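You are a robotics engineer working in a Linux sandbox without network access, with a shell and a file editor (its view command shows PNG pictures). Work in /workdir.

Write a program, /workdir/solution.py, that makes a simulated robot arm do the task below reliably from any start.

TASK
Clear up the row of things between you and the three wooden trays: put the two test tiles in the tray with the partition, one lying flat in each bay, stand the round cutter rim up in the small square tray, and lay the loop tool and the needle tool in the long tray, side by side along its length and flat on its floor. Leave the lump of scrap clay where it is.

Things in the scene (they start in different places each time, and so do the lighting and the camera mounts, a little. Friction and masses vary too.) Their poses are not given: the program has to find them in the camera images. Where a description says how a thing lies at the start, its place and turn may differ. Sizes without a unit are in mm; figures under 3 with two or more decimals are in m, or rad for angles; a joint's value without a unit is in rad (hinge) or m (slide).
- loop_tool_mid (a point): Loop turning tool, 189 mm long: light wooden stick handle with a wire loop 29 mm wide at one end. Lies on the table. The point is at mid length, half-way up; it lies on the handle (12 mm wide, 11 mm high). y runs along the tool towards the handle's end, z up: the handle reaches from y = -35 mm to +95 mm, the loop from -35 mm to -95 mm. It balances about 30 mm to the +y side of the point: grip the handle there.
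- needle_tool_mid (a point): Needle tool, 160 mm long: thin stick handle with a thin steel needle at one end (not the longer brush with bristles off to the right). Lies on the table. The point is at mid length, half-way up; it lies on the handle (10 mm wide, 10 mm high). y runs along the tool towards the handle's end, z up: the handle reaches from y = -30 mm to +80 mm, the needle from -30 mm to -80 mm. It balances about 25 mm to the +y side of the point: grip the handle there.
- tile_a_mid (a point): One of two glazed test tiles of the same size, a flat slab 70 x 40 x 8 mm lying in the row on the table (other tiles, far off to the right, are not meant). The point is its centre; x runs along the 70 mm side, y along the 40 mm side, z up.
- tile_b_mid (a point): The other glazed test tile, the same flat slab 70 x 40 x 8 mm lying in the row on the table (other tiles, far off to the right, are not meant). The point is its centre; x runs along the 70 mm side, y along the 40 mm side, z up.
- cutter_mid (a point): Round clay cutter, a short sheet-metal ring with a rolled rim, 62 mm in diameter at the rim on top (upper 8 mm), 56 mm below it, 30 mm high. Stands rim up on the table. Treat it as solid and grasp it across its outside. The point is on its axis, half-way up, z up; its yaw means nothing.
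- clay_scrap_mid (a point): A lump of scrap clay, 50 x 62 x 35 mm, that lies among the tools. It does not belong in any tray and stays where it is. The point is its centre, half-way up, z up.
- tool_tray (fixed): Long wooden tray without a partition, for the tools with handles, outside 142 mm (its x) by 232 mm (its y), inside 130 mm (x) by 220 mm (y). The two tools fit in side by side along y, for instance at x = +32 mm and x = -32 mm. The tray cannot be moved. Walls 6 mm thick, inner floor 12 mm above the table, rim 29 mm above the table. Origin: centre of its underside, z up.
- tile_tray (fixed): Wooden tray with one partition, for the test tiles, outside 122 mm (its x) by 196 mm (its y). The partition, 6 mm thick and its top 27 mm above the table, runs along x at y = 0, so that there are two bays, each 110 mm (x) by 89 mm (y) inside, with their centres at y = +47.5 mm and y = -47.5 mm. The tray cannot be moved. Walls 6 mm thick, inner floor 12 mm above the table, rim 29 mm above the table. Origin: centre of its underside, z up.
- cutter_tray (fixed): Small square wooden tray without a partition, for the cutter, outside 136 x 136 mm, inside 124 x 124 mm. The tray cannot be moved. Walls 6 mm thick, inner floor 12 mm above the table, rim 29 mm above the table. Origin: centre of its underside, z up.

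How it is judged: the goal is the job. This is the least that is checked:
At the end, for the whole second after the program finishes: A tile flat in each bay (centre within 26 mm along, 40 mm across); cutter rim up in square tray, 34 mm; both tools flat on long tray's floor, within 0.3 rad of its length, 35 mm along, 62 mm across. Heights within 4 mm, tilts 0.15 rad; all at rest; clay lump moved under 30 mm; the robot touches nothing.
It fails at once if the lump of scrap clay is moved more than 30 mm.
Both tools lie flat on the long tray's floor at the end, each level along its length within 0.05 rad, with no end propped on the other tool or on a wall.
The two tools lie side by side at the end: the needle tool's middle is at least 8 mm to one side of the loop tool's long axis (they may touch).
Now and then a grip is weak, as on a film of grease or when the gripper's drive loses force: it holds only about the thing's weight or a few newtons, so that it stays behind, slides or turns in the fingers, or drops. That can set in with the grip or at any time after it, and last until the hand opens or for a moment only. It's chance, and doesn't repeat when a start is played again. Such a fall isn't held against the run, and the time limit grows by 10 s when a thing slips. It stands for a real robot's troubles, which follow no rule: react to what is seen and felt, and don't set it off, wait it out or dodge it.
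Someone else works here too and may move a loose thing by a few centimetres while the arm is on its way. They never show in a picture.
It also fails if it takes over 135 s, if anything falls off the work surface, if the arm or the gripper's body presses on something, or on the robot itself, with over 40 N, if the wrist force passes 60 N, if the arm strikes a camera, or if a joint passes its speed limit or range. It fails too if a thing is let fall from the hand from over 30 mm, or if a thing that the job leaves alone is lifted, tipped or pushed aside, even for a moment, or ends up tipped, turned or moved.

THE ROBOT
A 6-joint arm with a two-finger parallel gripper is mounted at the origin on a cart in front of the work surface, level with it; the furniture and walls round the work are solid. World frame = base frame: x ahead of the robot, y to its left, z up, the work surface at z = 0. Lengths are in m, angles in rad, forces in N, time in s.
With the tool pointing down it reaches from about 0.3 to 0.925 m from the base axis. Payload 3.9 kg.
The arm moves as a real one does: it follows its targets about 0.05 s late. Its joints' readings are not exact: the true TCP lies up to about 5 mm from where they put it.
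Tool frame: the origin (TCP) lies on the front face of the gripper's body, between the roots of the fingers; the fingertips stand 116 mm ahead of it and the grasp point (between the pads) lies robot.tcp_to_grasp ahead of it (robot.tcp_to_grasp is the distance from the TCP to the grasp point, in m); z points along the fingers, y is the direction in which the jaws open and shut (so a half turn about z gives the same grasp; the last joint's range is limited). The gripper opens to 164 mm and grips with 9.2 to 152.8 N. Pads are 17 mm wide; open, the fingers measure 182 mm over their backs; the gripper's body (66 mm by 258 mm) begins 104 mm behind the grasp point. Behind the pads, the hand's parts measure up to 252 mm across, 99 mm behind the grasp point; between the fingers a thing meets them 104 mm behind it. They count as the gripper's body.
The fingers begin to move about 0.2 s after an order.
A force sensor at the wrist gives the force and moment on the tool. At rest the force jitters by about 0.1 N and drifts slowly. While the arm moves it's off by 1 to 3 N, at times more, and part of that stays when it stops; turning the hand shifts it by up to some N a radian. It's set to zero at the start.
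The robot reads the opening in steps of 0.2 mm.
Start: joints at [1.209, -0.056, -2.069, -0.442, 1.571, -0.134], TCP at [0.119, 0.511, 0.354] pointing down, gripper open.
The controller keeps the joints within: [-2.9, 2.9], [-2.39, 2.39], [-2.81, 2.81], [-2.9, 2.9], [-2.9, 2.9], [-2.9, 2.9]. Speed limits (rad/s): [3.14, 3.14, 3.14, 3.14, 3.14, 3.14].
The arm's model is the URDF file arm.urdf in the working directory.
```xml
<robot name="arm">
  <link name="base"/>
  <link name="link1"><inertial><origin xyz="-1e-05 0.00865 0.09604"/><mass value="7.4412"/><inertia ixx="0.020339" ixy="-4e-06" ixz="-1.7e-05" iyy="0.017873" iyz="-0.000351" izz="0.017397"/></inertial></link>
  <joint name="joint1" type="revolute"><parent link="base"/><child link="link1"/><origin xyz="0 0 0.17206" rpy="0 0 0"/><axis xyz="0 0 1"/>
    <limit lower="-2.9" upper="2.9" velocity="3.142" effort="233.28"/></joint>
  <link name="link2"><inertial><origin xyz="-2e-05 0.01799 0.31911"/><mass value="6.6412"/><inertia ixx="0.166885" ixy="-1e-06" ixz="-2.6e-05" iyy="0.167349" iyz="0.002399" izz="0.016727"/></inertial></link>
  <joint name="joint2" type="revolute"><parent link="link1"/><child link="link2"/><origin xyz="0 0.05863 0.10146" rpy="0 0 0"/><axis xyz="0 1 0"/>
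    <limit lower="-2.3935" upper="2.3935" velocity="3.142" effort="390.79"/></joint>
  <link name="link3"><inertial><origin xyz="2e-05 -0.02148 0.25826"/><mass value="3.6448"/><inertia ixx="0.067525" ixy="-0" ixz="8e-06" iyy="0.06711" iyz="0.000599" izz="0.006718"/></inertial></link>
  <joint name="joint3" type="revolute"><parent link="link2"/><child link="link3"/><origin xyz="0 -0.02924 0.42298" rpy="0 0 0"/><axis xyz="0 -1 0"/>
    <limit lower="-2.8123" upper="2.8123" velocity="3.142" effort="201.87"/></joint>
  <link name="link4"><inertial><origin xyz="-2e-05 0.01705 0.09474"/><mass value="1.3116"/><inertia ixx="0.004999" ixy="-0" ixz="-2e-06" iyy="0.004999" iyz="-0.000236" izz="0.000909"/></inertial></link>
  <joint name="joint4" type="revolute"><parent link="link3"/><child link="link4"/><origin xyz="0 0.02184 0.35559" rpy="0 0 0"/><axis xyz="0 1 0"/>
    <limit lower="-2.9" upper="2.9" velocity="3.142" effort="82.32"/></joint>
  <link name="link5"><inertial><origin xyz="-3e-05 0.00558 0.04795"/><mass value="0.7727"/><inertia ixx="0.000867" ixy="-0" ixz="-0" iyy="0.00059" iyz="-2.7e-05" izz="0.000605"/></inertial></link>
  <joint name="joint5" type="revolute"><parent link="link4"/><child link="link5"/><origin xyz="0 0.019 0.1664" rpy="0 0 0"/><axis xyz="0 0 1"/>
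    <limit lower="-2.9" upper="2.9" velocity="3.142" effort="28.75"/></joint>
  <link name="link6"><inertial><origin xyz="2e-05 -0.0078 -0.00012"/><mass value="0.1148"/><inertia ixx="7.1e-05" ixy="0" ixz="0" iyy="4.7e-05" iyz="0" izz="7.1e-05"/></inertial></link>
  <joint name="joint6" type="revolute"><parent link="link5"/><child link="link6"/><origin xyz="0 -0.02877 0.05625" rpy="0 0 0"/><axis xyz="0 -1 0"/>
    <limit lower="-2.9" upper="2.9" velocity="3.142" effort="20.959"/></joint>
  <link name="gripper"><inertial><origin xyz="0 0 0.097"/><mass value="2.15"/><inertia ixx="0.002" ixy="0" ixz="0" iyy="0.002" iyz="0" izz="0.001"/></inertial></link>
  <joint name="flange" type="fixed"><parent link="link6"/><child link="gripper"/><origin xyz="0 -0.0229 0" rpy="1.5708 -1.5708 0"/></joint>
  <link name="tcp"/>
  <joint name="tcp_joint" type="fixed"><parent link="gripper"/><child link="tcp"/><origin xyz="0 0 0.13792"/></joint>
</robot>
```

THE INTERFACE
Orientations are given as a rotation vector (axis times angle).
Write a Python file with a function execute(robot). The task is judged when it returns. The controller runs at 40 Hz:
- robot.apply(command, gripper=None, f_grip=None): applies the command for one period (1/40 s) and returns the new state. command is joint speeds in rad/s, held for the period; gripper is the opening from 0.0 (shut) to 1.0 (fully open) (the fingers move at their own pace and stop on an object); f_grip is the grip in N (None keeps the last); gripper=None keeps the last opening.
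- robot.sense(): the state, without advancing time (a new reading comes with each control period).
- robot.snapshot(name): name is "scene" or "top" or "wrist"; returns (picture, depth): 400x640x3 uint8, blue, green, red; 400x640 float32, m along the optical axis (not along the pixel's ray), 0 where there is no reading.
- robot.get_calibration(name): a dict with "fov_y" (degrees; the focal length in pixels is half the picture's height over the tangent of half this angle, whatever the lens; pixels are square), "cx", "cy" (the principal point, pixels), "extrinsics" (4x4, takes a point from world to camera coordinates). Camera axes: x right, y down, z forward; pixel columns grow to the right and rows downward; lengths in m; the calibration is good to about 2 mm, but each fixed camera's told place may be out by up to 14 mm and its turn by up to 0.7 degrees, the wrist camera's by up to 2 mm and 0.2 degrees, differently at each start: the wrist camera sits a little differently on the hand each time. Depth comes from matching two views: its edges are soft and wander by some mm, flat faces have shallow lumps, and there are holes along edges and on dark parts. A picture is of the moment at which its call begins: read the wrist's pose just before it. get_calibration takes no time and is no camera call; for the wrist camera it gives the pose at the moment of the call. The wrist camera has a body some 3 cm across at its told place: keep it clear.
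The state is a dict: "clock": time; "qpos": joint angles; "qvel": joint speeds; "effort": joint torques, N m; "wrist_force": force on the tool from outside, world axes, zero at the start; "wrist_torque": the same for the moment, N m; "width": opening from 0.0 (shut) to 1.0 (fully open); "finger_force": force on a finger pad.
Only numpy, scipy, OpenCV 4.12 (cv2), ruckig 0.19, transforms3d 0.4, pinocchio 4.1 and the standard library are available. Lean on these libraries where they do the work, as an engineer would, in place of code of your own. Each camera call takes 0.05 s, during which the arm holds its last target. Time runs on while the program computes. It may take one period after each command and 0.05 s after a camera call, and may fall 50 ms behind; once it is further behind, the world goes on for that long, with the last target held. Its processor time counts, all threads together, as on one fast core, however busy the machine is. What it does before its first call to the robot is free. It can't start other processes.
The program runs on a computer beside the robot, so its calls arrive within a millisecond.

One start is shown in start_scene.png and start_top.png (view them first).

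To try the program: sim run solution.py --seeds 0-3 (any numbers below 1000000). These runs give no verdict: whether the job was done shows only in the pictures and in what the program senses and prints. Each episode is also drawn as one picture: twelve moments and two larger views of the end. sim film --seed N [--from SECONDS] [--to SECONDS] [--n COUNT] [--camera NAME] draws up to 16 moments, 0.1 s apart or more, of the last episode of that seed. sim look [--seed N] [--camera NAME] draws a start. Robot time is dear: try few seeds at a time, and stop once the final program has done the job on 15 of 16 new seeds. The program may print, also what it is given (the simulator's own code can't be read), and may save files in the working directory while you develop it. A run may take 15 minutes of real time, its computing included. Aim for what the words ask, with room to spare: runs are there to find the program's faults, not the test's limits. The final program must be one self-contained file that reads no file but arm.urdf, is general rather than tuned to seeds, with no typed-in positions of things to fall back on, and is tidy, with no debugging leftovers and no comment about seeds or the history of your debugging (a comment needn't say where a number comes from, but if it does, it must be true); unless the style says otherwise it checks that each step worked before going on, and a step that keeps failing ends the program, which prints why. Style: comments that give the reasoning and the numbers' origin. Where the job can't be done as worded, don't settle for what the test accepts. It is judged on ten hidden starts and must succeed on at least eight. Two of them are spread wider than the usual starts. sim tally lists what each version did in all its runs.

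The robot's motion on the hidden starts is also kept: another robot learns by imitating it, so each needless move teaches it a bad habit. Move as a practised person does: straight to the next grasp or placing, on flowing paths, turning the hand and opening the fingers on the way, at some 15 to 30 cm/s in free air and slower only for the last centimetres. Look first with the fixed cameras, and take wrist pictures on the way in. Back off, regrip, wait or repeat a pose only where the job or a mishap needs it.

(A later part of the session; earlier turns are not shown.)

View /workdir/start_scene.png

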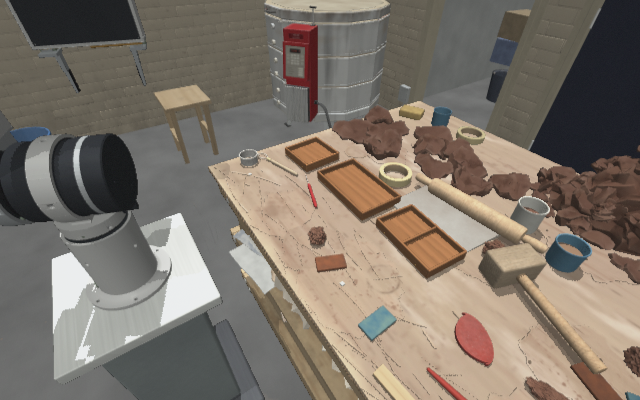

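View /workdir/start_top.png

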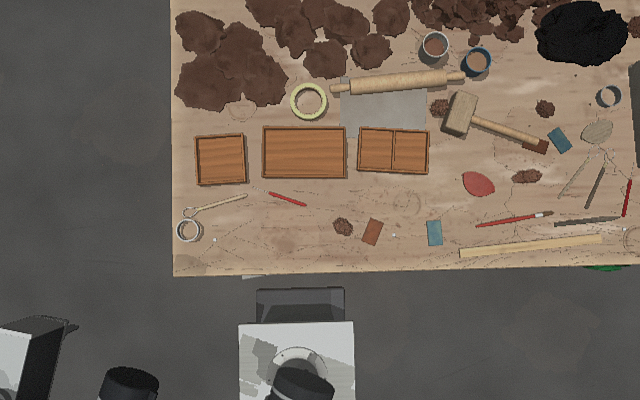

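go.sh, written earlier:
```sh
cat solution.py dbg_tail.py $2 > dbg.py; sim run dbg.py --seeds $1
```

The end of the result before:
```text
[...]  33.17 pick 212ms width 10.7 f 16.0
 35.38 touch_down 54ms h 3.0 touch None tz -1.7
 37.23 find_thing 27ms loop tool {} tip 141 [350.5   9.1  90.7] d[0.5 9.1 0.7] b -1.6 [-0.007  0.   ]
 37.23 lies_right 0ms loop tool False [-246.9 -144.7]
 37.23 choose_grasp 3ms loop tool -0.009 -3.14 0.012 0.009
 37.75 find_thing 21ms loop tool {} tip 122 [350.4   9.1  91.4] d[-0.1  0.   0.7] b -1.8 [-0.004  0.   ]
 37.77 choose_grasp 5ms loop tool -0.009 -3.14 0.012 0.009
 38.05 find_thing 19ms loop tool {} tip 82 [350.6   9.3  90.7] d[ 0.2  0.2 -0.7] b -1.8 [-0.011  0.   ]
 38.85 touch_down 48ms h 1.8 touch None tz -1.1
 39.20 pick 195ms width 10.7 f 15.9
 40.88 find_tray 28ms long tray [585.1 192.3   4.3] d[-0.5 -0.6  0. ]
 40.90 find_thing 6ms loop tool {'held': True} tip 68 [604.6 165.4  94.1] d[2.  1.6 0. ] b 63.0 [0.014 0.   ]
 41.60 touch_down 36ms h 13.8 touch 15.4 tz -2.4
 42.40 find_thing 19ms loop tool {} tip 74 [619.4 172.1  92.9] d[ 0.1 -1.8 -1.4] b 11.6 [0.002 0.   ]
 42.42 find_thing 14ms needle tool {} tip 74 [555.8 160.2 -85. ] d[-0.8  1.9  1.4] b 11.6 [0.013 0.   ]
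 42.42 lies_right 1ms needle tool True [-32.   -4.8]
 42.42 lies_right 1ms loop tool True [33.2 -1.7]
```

```bash
cd /workdir && cat inj2.py; bash go.sh 30 inj2.py
```

```text

# test only: open the fingers once during the first carry of each thing
_pa=Job.put_away; _S={'t':None}; _rng=np.random.default_rng()
def _pa2(self,t,g):
    _S['t']=self.arm.state['clock']+_rng.uniform(.1,1.9) if t.attempts==1 else None
    try: return _pa(self,t,g)
    finally: _S['t']=None
Job.put_away=_pa2
def _HOOK(s,k):
    c=s.sense()['clock']
    if _S['t'] and _S['t']<c<_S['t']+.3:
        _S.setdefault(_S['t'],s.sense()['width']+.015); k=dict(k,gripper=_S[_S['t']])
    return k
seed 30: ran (38.27 s, 0.42 s of it while the program computed)
  peaks (forces smoothed over 0.04 s; joint_speed as a share of its limit): {'wrist_N': 15.46, 'joint_speed': 0.65}
  printed:
    data/r_5599563039447
    11.8 s, cutter: it slipped out of the fingers
    17.4 s, blue tile: it slipped out of the fingers
    21.9 s, brown tile: it slipped out of the fingers
    31.8 s, loop tool: it slipped out of the fingers
    All five things are in their trays.
seed 30 drawn, picture: /workdir/pics/film_54_30.png
1 run
```

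View /workdir/pics/film_54_30.png

```bash
cd /workdir && grep "lies_right" data/r_5599563039447.txt; awk 'length>112' solution.py | head; python3 -m pyflakes solution.py 2>&1 | head
```

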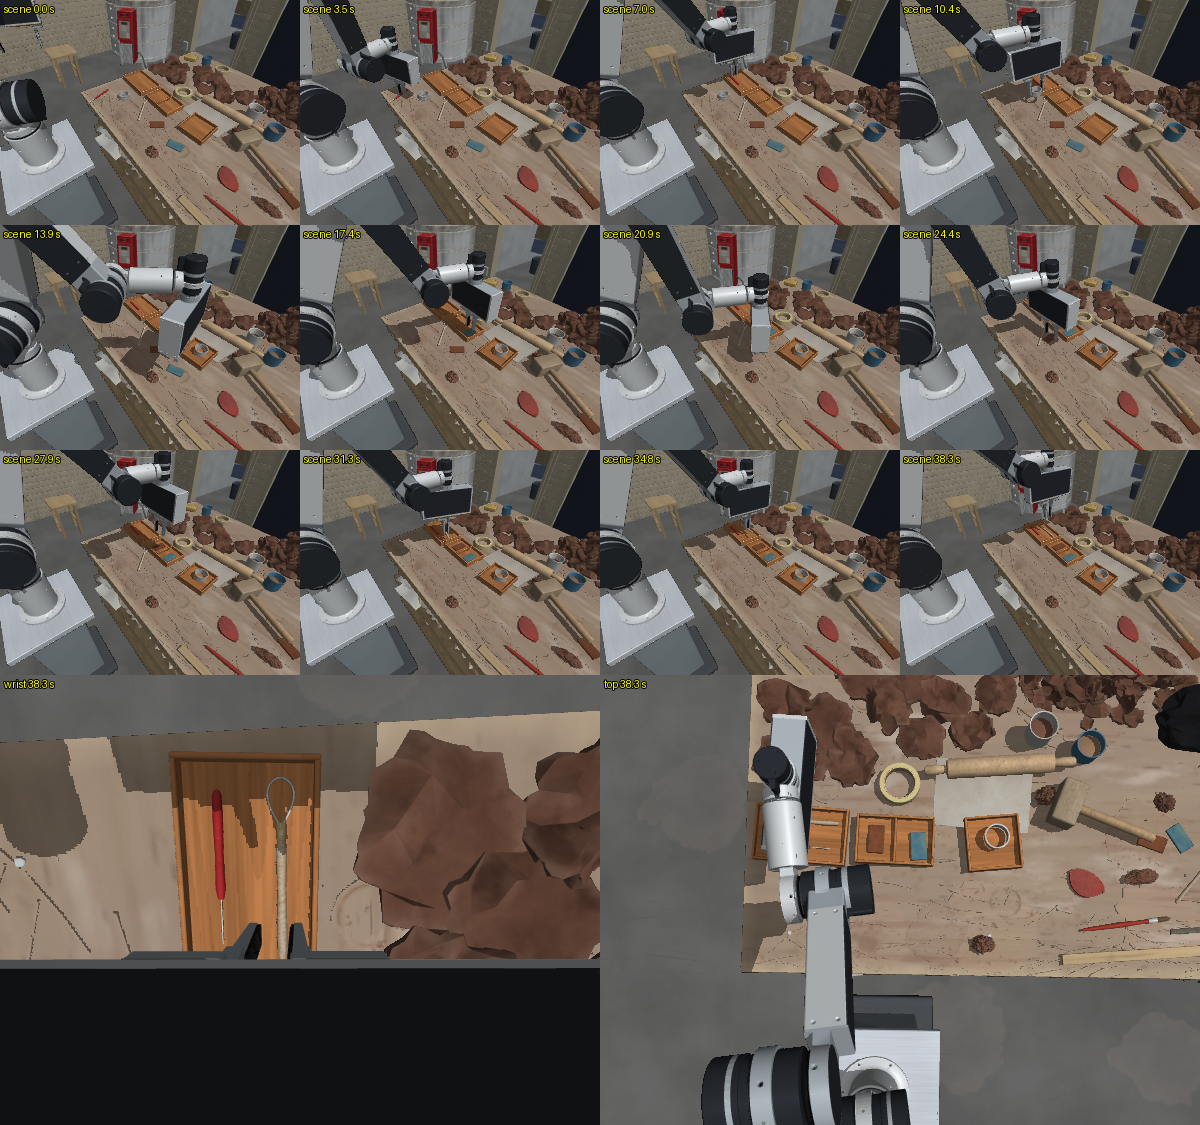

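```text
  7.14 lies_right 0ms needle tool True [-30.6   3.2]
 12.87 lies_right 1ms cutter True [10.8 -7.1]
 18.47 lies_right 1ms blue tile True [-13.6 -60.1]
 23.17 lies_right 1ms blue tile True [-12.5 -60.4]
 23.17 lies_right 0ms brown tile False [-110.1  -23.6]
 27.74 lies_right 1ms blue tile True [-11.7 -61.7]
 27.74 lies_right 1ms brown tile True [ 0.6 47.2]
 32.67 lies_right 0ms needle tool True [-32.1   2.4]
 32.67 lies_right 0ms loop tool False [ 15.7 -17.6]
 36.62 lies_right 0ms needle tool True [-31.    1.8]
 36.62 lies_right 0ms loop tool True [32.8  2.9]
```

```bash
cd /workdir && sim run solution.py --seeds 200-203
```

```text
seed 200: ran (33.15 s, 0.35 s of it while the program computed)
  peaks (forces smoothed over 0.04 s; joint_speed as a share of its limit): {'wrist_N': 9.61, 'joint_speed': 0.53}
  printed:
    All five things are in their trays.
seed 201: ran (31.98 s, 0.36 s of it while the program computed)
  peaks (forces smoothed over 0.04 s; joint_speed as a share of its limit): {'wrist_N': 15.23, 'joint_speed': 0.64}
  printed:
    All five things are in their trays.
seed 202: ran (35.81 s, 0.36 s of it while the program computed)
  peaks (forces smoothed over 0.04 s; joint_speed as a share of its limit): {'wrist_N': 14.61, 'joint_speed': 0.65}
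  printed:
    All five things are in their trays.
seed 203: ran (33.62 s, 0.37 s of it while the program computed)
  peaks (forces smoothed over 0.04 s; joint_speed as a share of its limit): {'wrist_N': 13.31, 'joint_speed': 0.58}; upsets: ['tile_a was moved 23 mm at 1.7 s']
  printed:
    All five things are in their trays.
seed 200 drawn, picture: /workdir/pics/film_58_200.png
seed 201 drawn, picture: /workdir/pics/film_58_201.png
seed 202 drawn, picture: /workdir/pics/film_58_202.png
seed 203 drawn, picture: /workdir/pics/film_58_203.png
4 run
```

```bash
cd /workdir && cat > ends.py <<'E'
import sys,cv2,numpy as np
cv2.imwrite('m.png',np.vstack([cv2.imread(f)[675:] for f in sys.argv[1:]]))
E
python3 ends.py pics/film_58_20*.png
```

View /workdir/m.png

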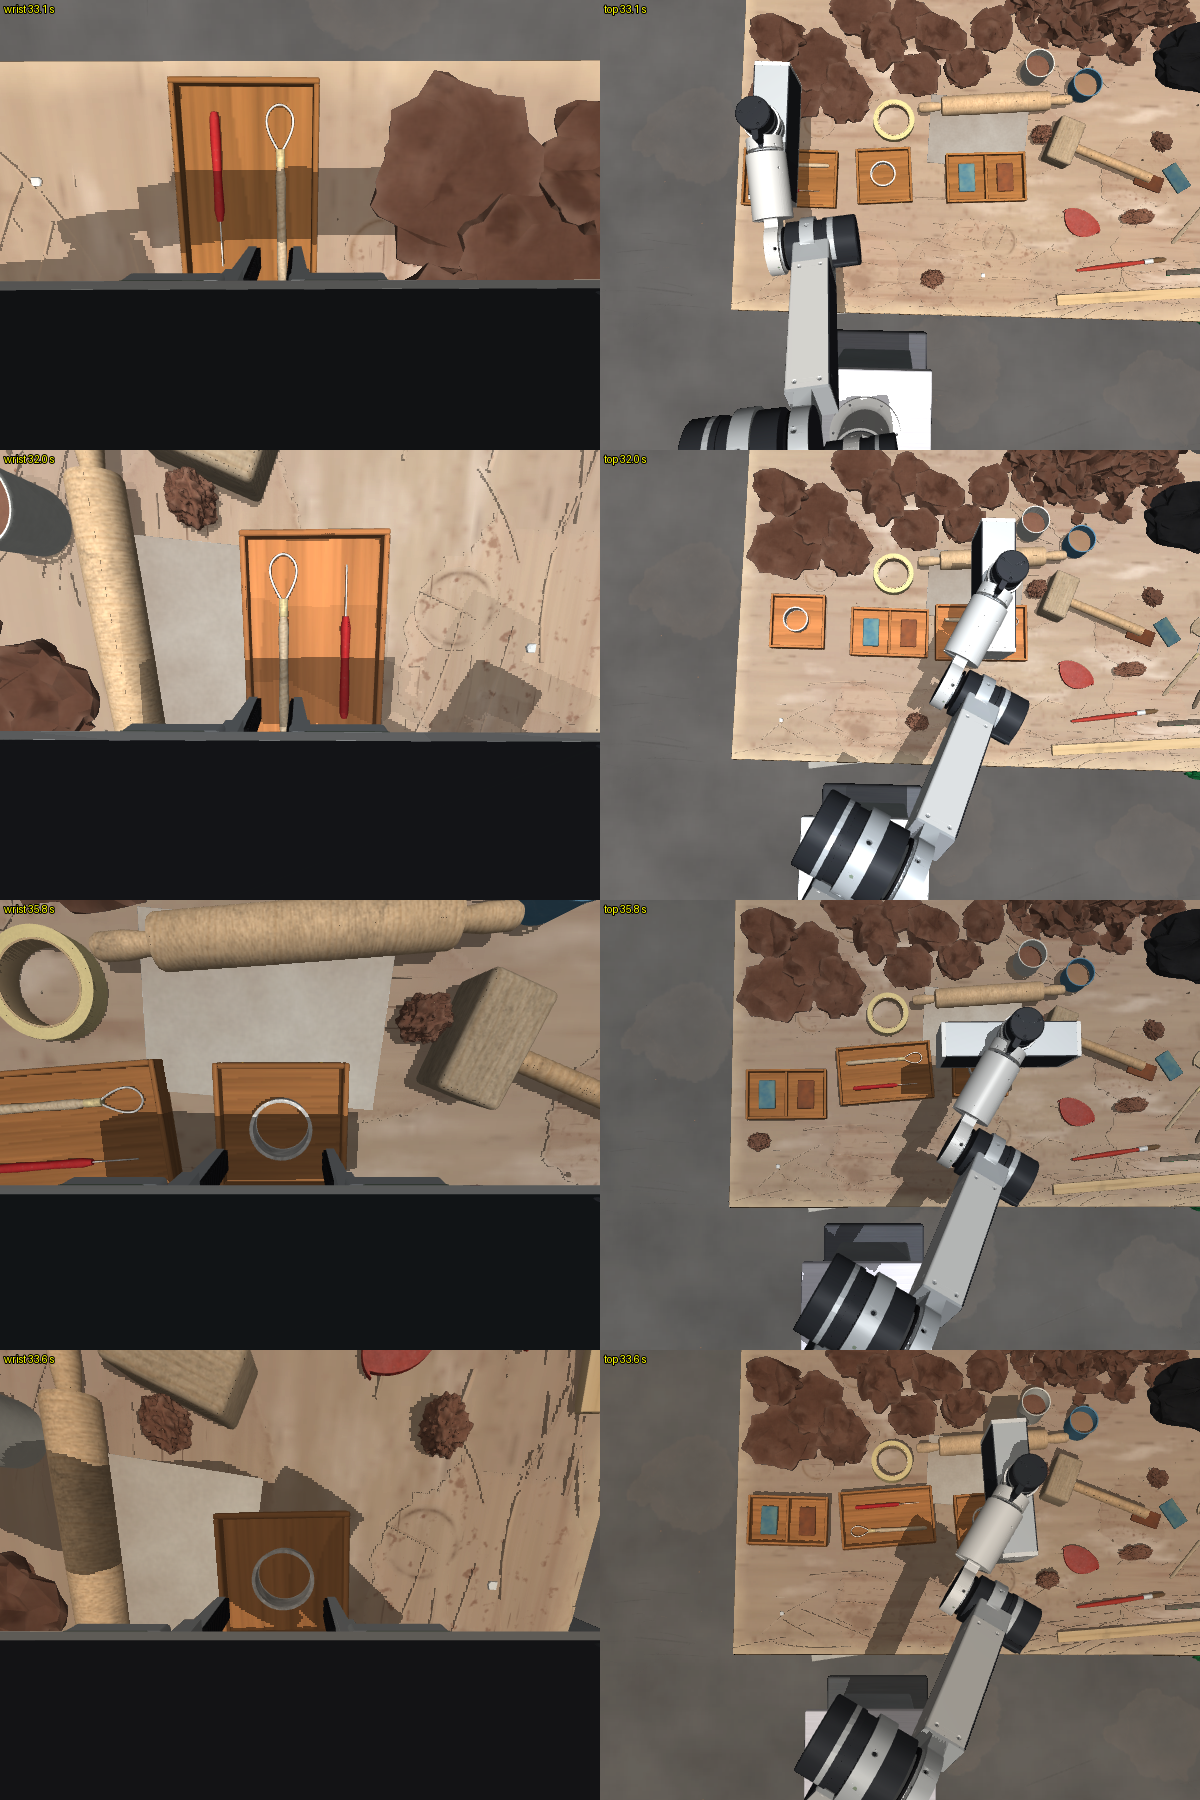

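```bash
cd /workdir && sim run solution.py --seeds 204-207 && python3 ends.py pics/film_*_20[4-7].png
```

View /workdir/m.png

```text
seed 204: ran (37.78 s, 0.42 s of it while the program computed)
  peaks (forces smoothed over 0.04 s; joint_speed as a share of its limit): {'wrist_N': 12.1, 'joint_speed': 0.59}
  printed:
    16.6 s, cutter: it slipped out of the fingers
    All five things are in their trays.
seed 205: ran (37.03 s, 0.42 s of it while the program computed)
  peaks (forces smoothed over 0.04 s; joint_speed as a share of its limit): {'wrist_N': 9.04, 'joint_speed': 0.57}; upsets: ['tile_a was moved 21 mm at 1.9 s']
  printed:
    10.7 s, cutter: it slipped out of the fingers
    All five things are in their trays.
seed 206: ran (34.11 s, 0.38 s of it while the program computed)
  peaks (forces smoothed over 0.04 s; joint_speed as a share of its limit): {'wrist_N': 11.18, 'joint_speed': 0.59}; upsets: ['tile_a was moved 22 mm at 20.3 s']
  printed:
    All five things are in their trays.
seed 207: ran (34.21 s, 0.41 s of it while the program computed)
  peaks (forces smoothed over 0.04 s; joint_speed as a share of its limit): {'wrist_N': 8.93, 'joint_speed': 0.57}; upsets: ['tile_a was moved 16 mm at 4.9 s']
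  printed:
    All five things are in their trays.
seed 204 drawn, picture: /workdir/pics/film_62_204.png
seed 205 drawn, picture: /workdir/pics/film_62_205.png
seed 206 drawn, picture: /workdir/pics/film_62_206.png
seed 207 drawn, picture: /workdir/pics/film_62_207.png
4 run
```

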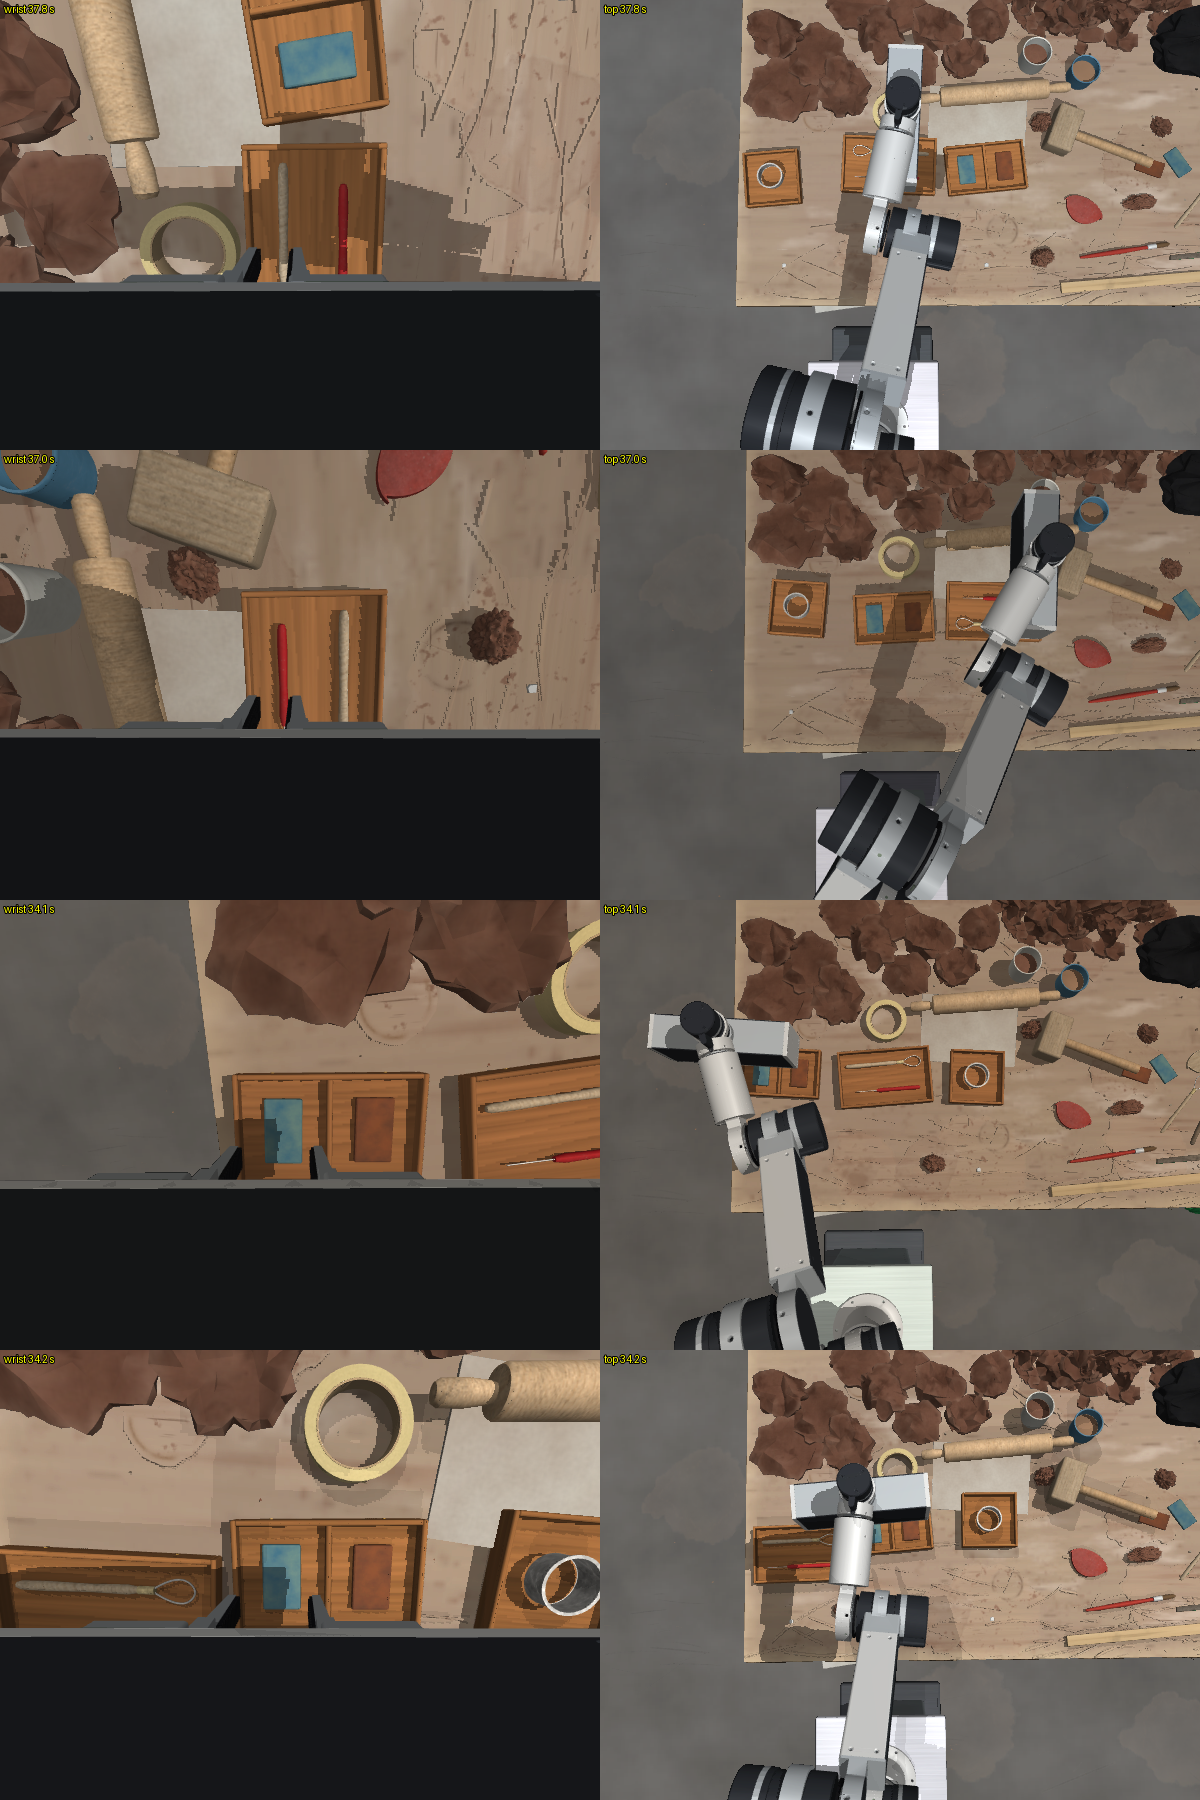

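```bash
cd /workdir && sim film --seed 204 --from 15.4 --to 17.6 --n 12 --camera wrist; sim film --seed 205 --from 9.5 --to 11.7 --n 12 --camera wrist; ls -t pics | head -2
```

```text
picture: /workdir/pics/part_1_204.png
picture: /workdir/pics/part_2_205.png
part_2_205.png
part_1_204.png
```

View /workdir/pics/part_1_204.png

View /workdir/pics/part_2_205.png

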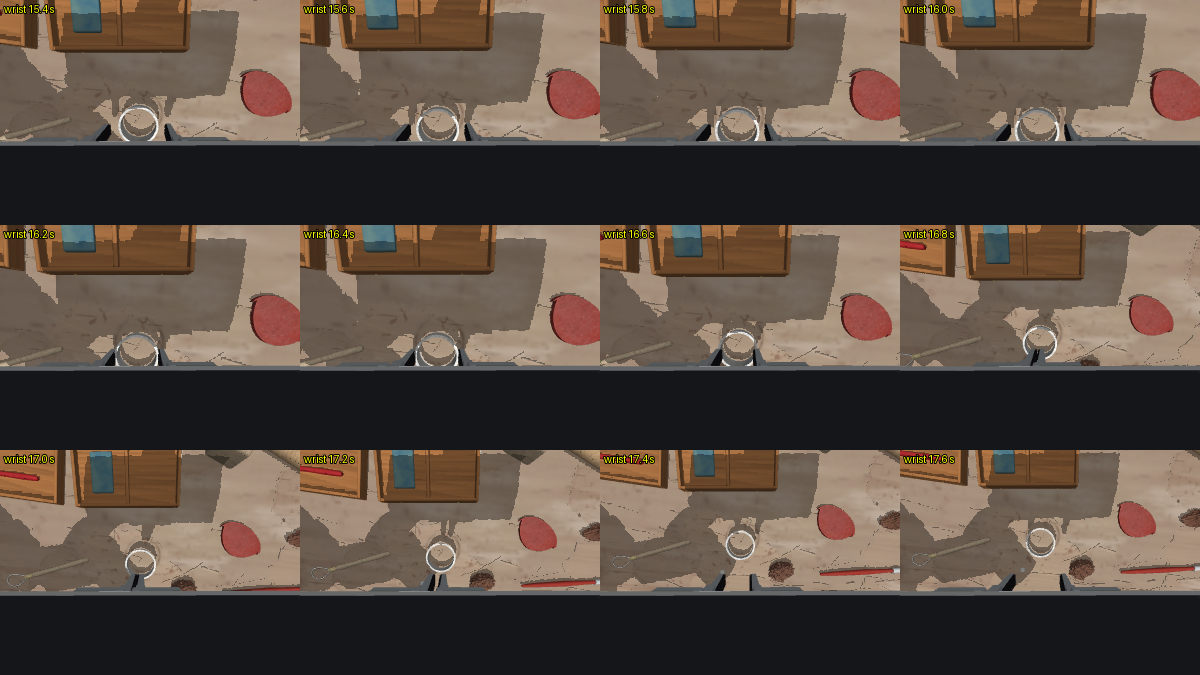

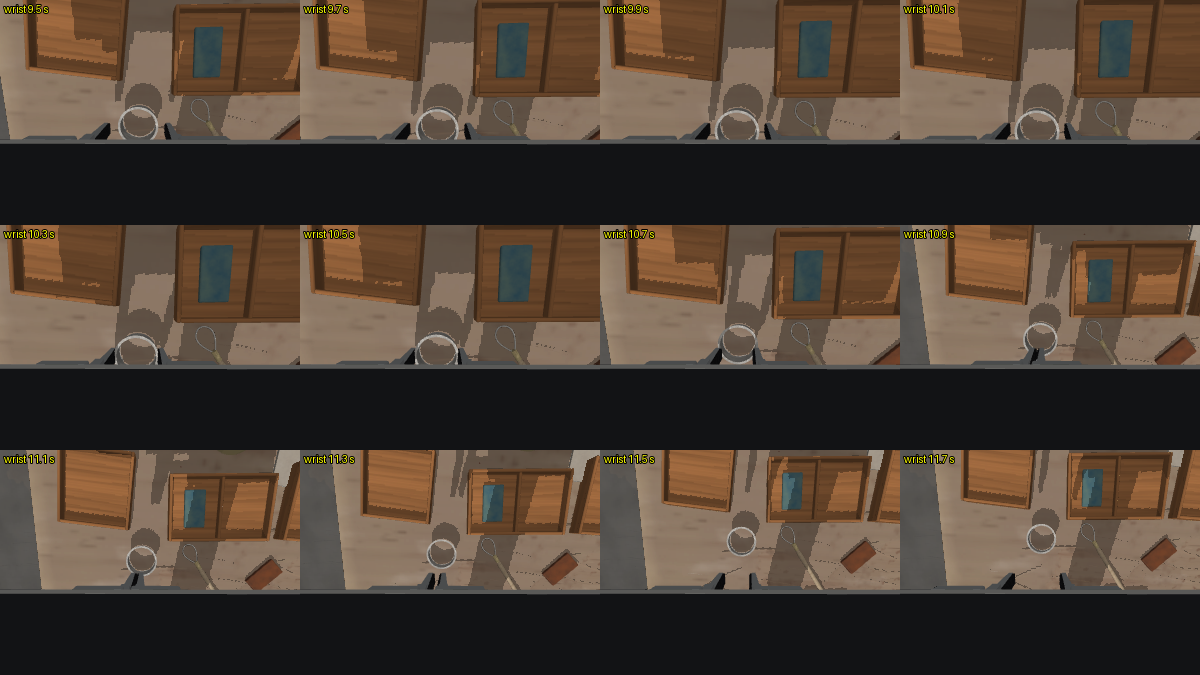

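```bash
cd /workdir && sim run solution.py --seeds 205; sim run solution.py --seeds 208-211 && python3 ends.py pics/film_*_20[89].png pics/film_*_21[01].png
```

View /workdir/m.png

```text
seed 205: ran (33.57 s, 0.42 s of it while the program computed)
  peaks (forces smoothed over 0.04 s; joint_speed as a share of its limit): {'wrist_N': 9.5, 'joint_speed': 0.57}; upsets: ['tile_a was moved 21 mm at 1.8 s']
  printed:
    All five things are in their trays.
seed 205 drawn, picture: /workdir/pics/film_63_205.png
1 run
seed 208: ran (34.02 s, 0.39 s of it while the program computed)
  peaks (forces smoothed over 0.04 s; joint_speed as a share of its limit): {'wrist_N': 9.59, 'joint_speed': 0.52}
  printed:
    All five things are in their trays.
seed 209: ran (32.87 s, 0.39 s of it while the program computed)
  peaks (forces smoothed over 0.04 s; joint_speed as a share of its limit): {'wrist_N': 12.16, 'joint_speed': 0.57}
  printed:
    All five things are in their trays.
seed 210: ran (33.76 s, 0.38 s of it while the program computed)
  peaks (forces smoothed over 0.04 s; joint_speed as a share of its limit): {'wrist_N': 9.72, 'joint_speed': 0.61}; upsets: ['tile_a was moved 23 mm at 6.1 s']
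  printed:
    All five things are in their trays.
seed 211: ran (32.77 s, 0.42 s of it while the program computed)
  peaks (forces smoothed over 0.04 s; joint_speed as a share of its limit): {'wrist_N': 10.76, 'joint_speed': 0.61}; upsets: ['tile_a was moved 22 mm at 2.0 s']
  printed:
    All five things are in their trays.
seed 208 drawn, picture: /workdir/pics/film_67_208.png
seed 209 drawn, picture: /workdir/pics/film_67_209.png
seed 210 drawn, picture: /workdir/pics/film_67_210.png
seed 211 drawn, picture: /workdir/pics/film_67_211.png
4 run
```

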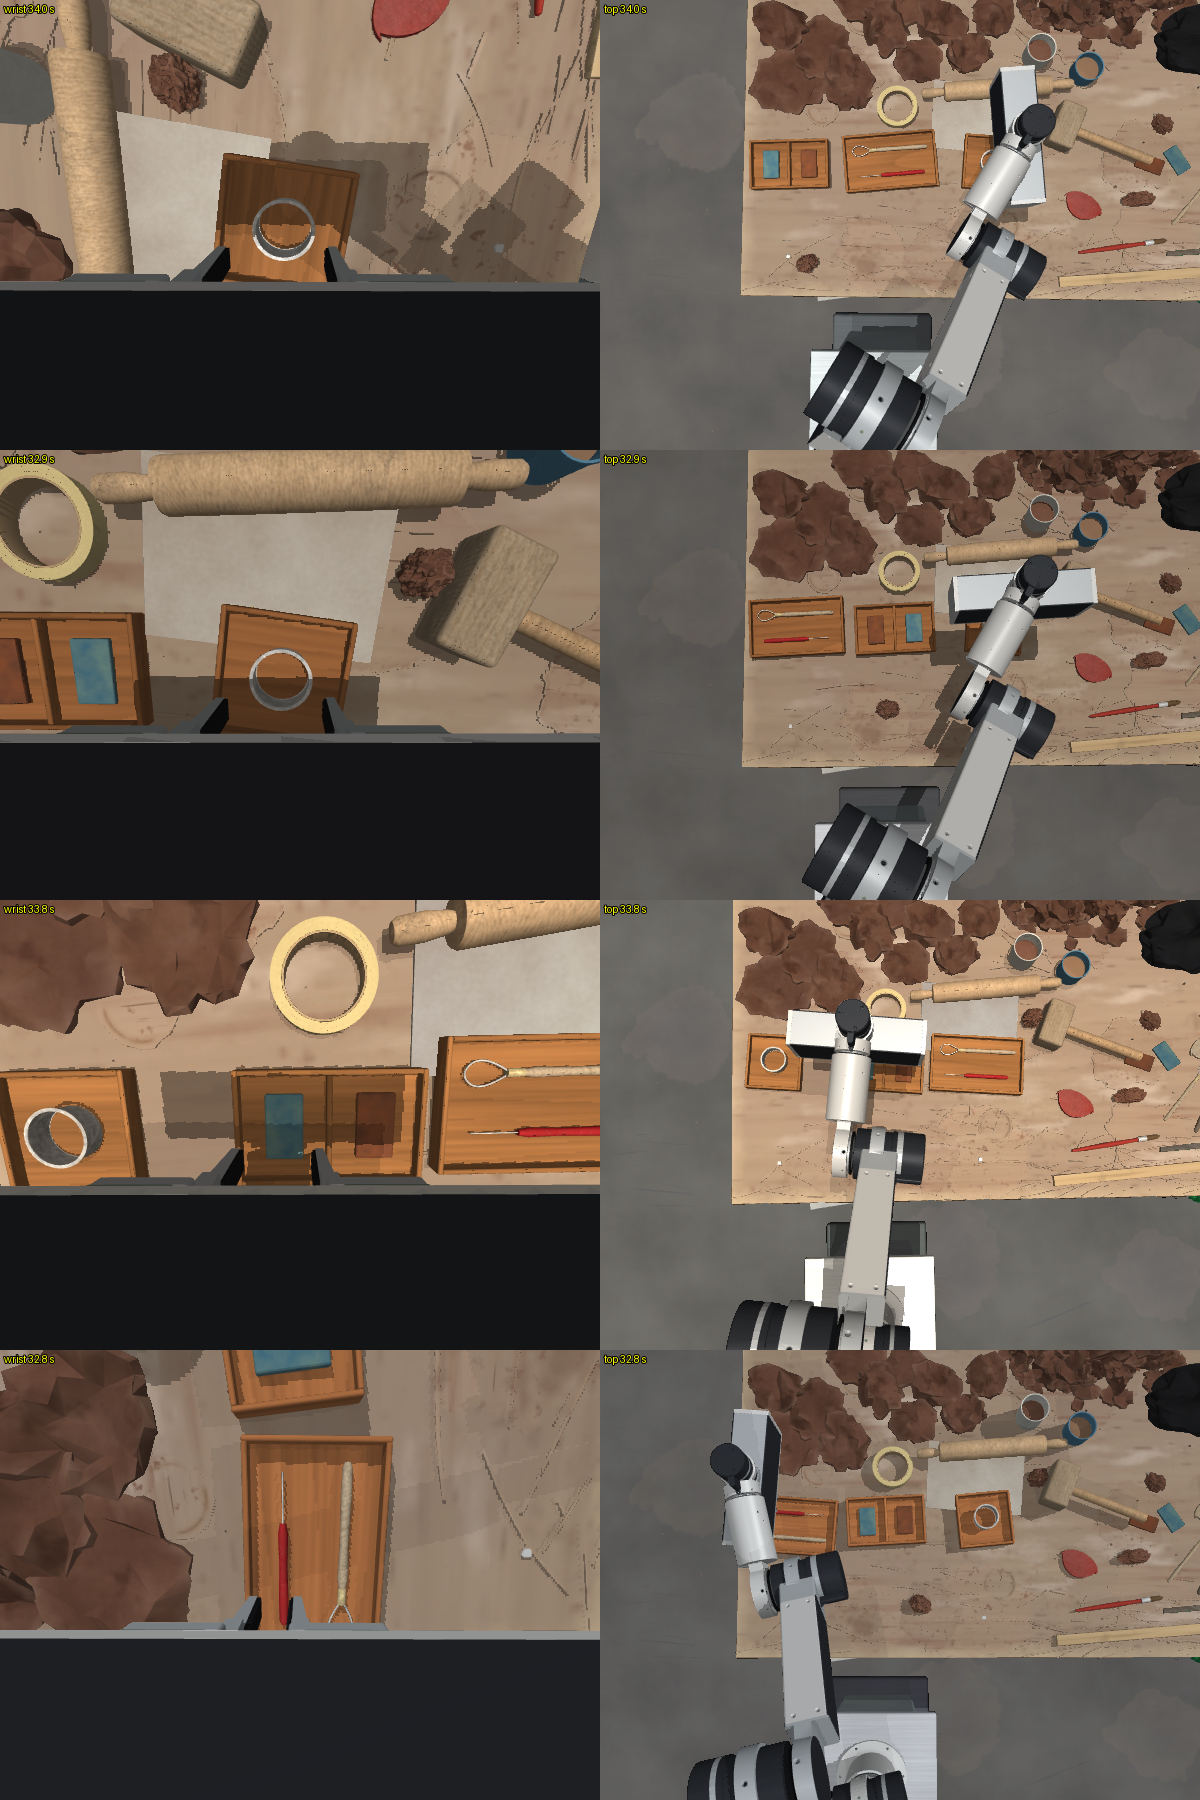

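```bash
cd /workdir && sim run solution.py --seeds 212-215 && python3 ends.py pics/film_*_21[2-5].png; sim tally
```

View /workdir/m.png

View /workdir/pics/film_67_210.png

```text
seed 212: ran (35.38 s, 0.46 s of it while the program computed)
  peaks (forces smoothed over 0.04 s; joint_speed as a share of its limit): {'wrist_N': 10.98, 'joint_speed': 0.53}
  printed:
    All five things are in their trays.
seed 213: ran (33.55 s, 0.45 s of it while the program computed)
  peaks (forces smoothed over 0.04 s; joint_speed as a share of its limit): {'wrist_N': 10.48, 'joint_speed': 0.67}
  printed:
    All five things are in their trays.
seed 214: ran (34.68 s, 0.46 s of it while the program computed)
  peaks (forces smoothed over 0.04 s; joint_speed as a share of its limit): {'wrist_N': 13.56, 'joint_speed': 0.48}; upsets: ['tile_a was moved 24 mm at 2.0 s']
  printed:
    All five things are in their trays.
seed 215: ran (32.55 s, 0.45 s of it while the program computed)
  peaks (forces smoothed over 0.04 s; joint_speed as a share of its limit): {'wrist_N': 9.56, 'joint_speed': 0.49}; upsets: ['tile_a was moved 25 mm at 3.2 s']
  printed:
    All five things are in their trays.
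seed 212 drawn, picture: /workdir/pics/film_71_212.png
seed 213 drawn, picture: /workdir/pics/film_71_213.png
seed 214 drawn, picture: /workdir/pics/film_71_214.png
seed 215 drawn, picture: /workdir/pics/film_71_215.png
4 run
versions 1-7: 20 runs
version 8, dbg.py: 4 runs, on seeds 3-6; peak wrist force 72 N, highest fall 0 mm, largest shift of a thing to be left alone 0 mm
version 9, dbg.py: 4 runs, on seeds 6-9; peak wrist force 16 N, highest fall 0 mm, largest shift of a thing to be left alone 0 mm
version 10, dbg.py: 3 runs, on seeds 10-12; peak wrist force 34 N, highest fall 9 mm, largest shift of a thing to be left alone 0 mm
version 11, dbg.py: 4 runs, on seeds 10-13; peak wrist force 15 N, highest fall 10 mm, largest shift of a thing to be left alone 0 mm
version 12, dbg.py: 2 runs, on seeds 10,13; peak wrist force 26 N, highest fall 10 mm, largest shift of a thing to be left alone 0 mm
version 13, dbg.py: 1 runs, on seeds 14; peak wrist force 9 N, highest fall 35 mm, largest shift of a thing to be left alone 0 mm
version 14, dbg.py: 4 runs, on seeds 14-17; peak wrist force 21 N, highest fall 47 mm, largest shift of a thing to be left alone 0 mm
version 15, dbg.py: 8 runs, on seeds 20-27; peak wrist force 15 N, highest fall 0 mm, largest shift of a thing to be left alone 0 mm
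version 16, dbg.py: 2 runs, on seeds 28-29; peak wrist force 10 N, highest fall 0 mm, largest shift of a thing to be left alone 0 mm
version 17, dbg.py: 1 runs, on seeds 28; peak wrist force 12 N, highest fall 1 mm, largest shift of a thing to be left alone 0 mm
version 18, dbg.py: 1 runs, on seeds 30; peak wrist force 16 N, highest fall 36 mm, largest shift of a thing to be left alone 0 mm
version 19, solution.py as it stands: 17 runs, on seeds 200-215; peak wrist force 15 N, highest fall 0 mm, largest shift of a thing to be left alone 0 mm
```

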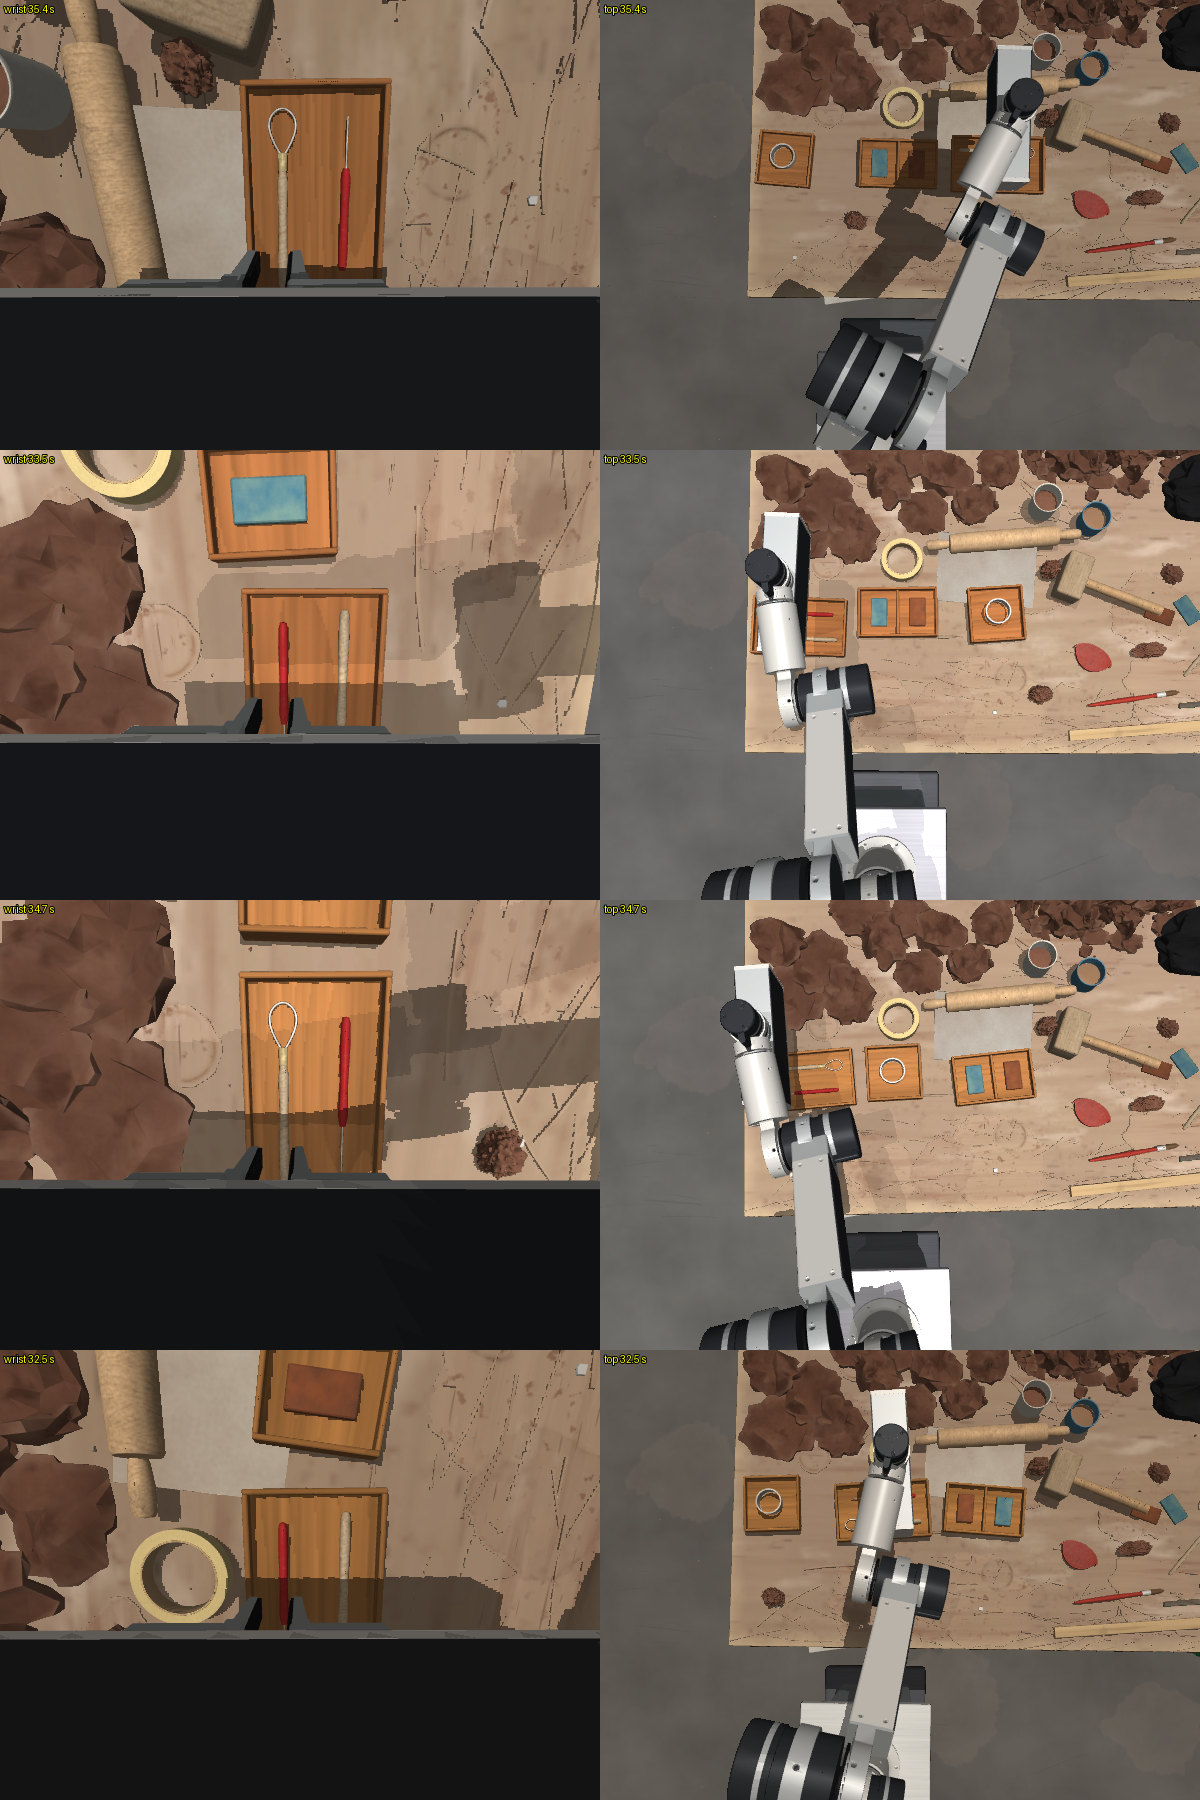

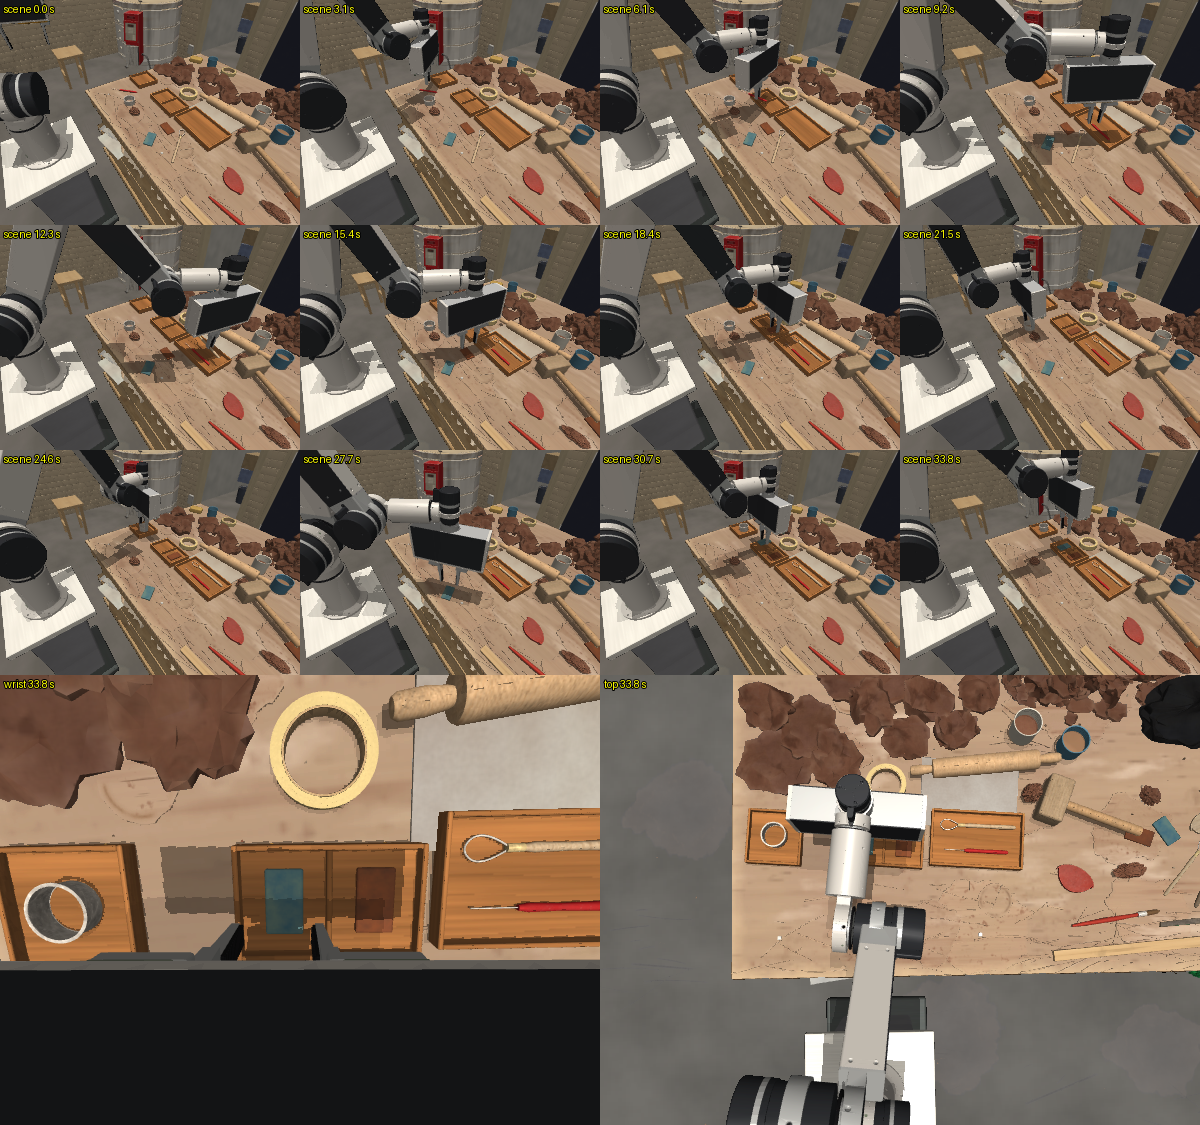

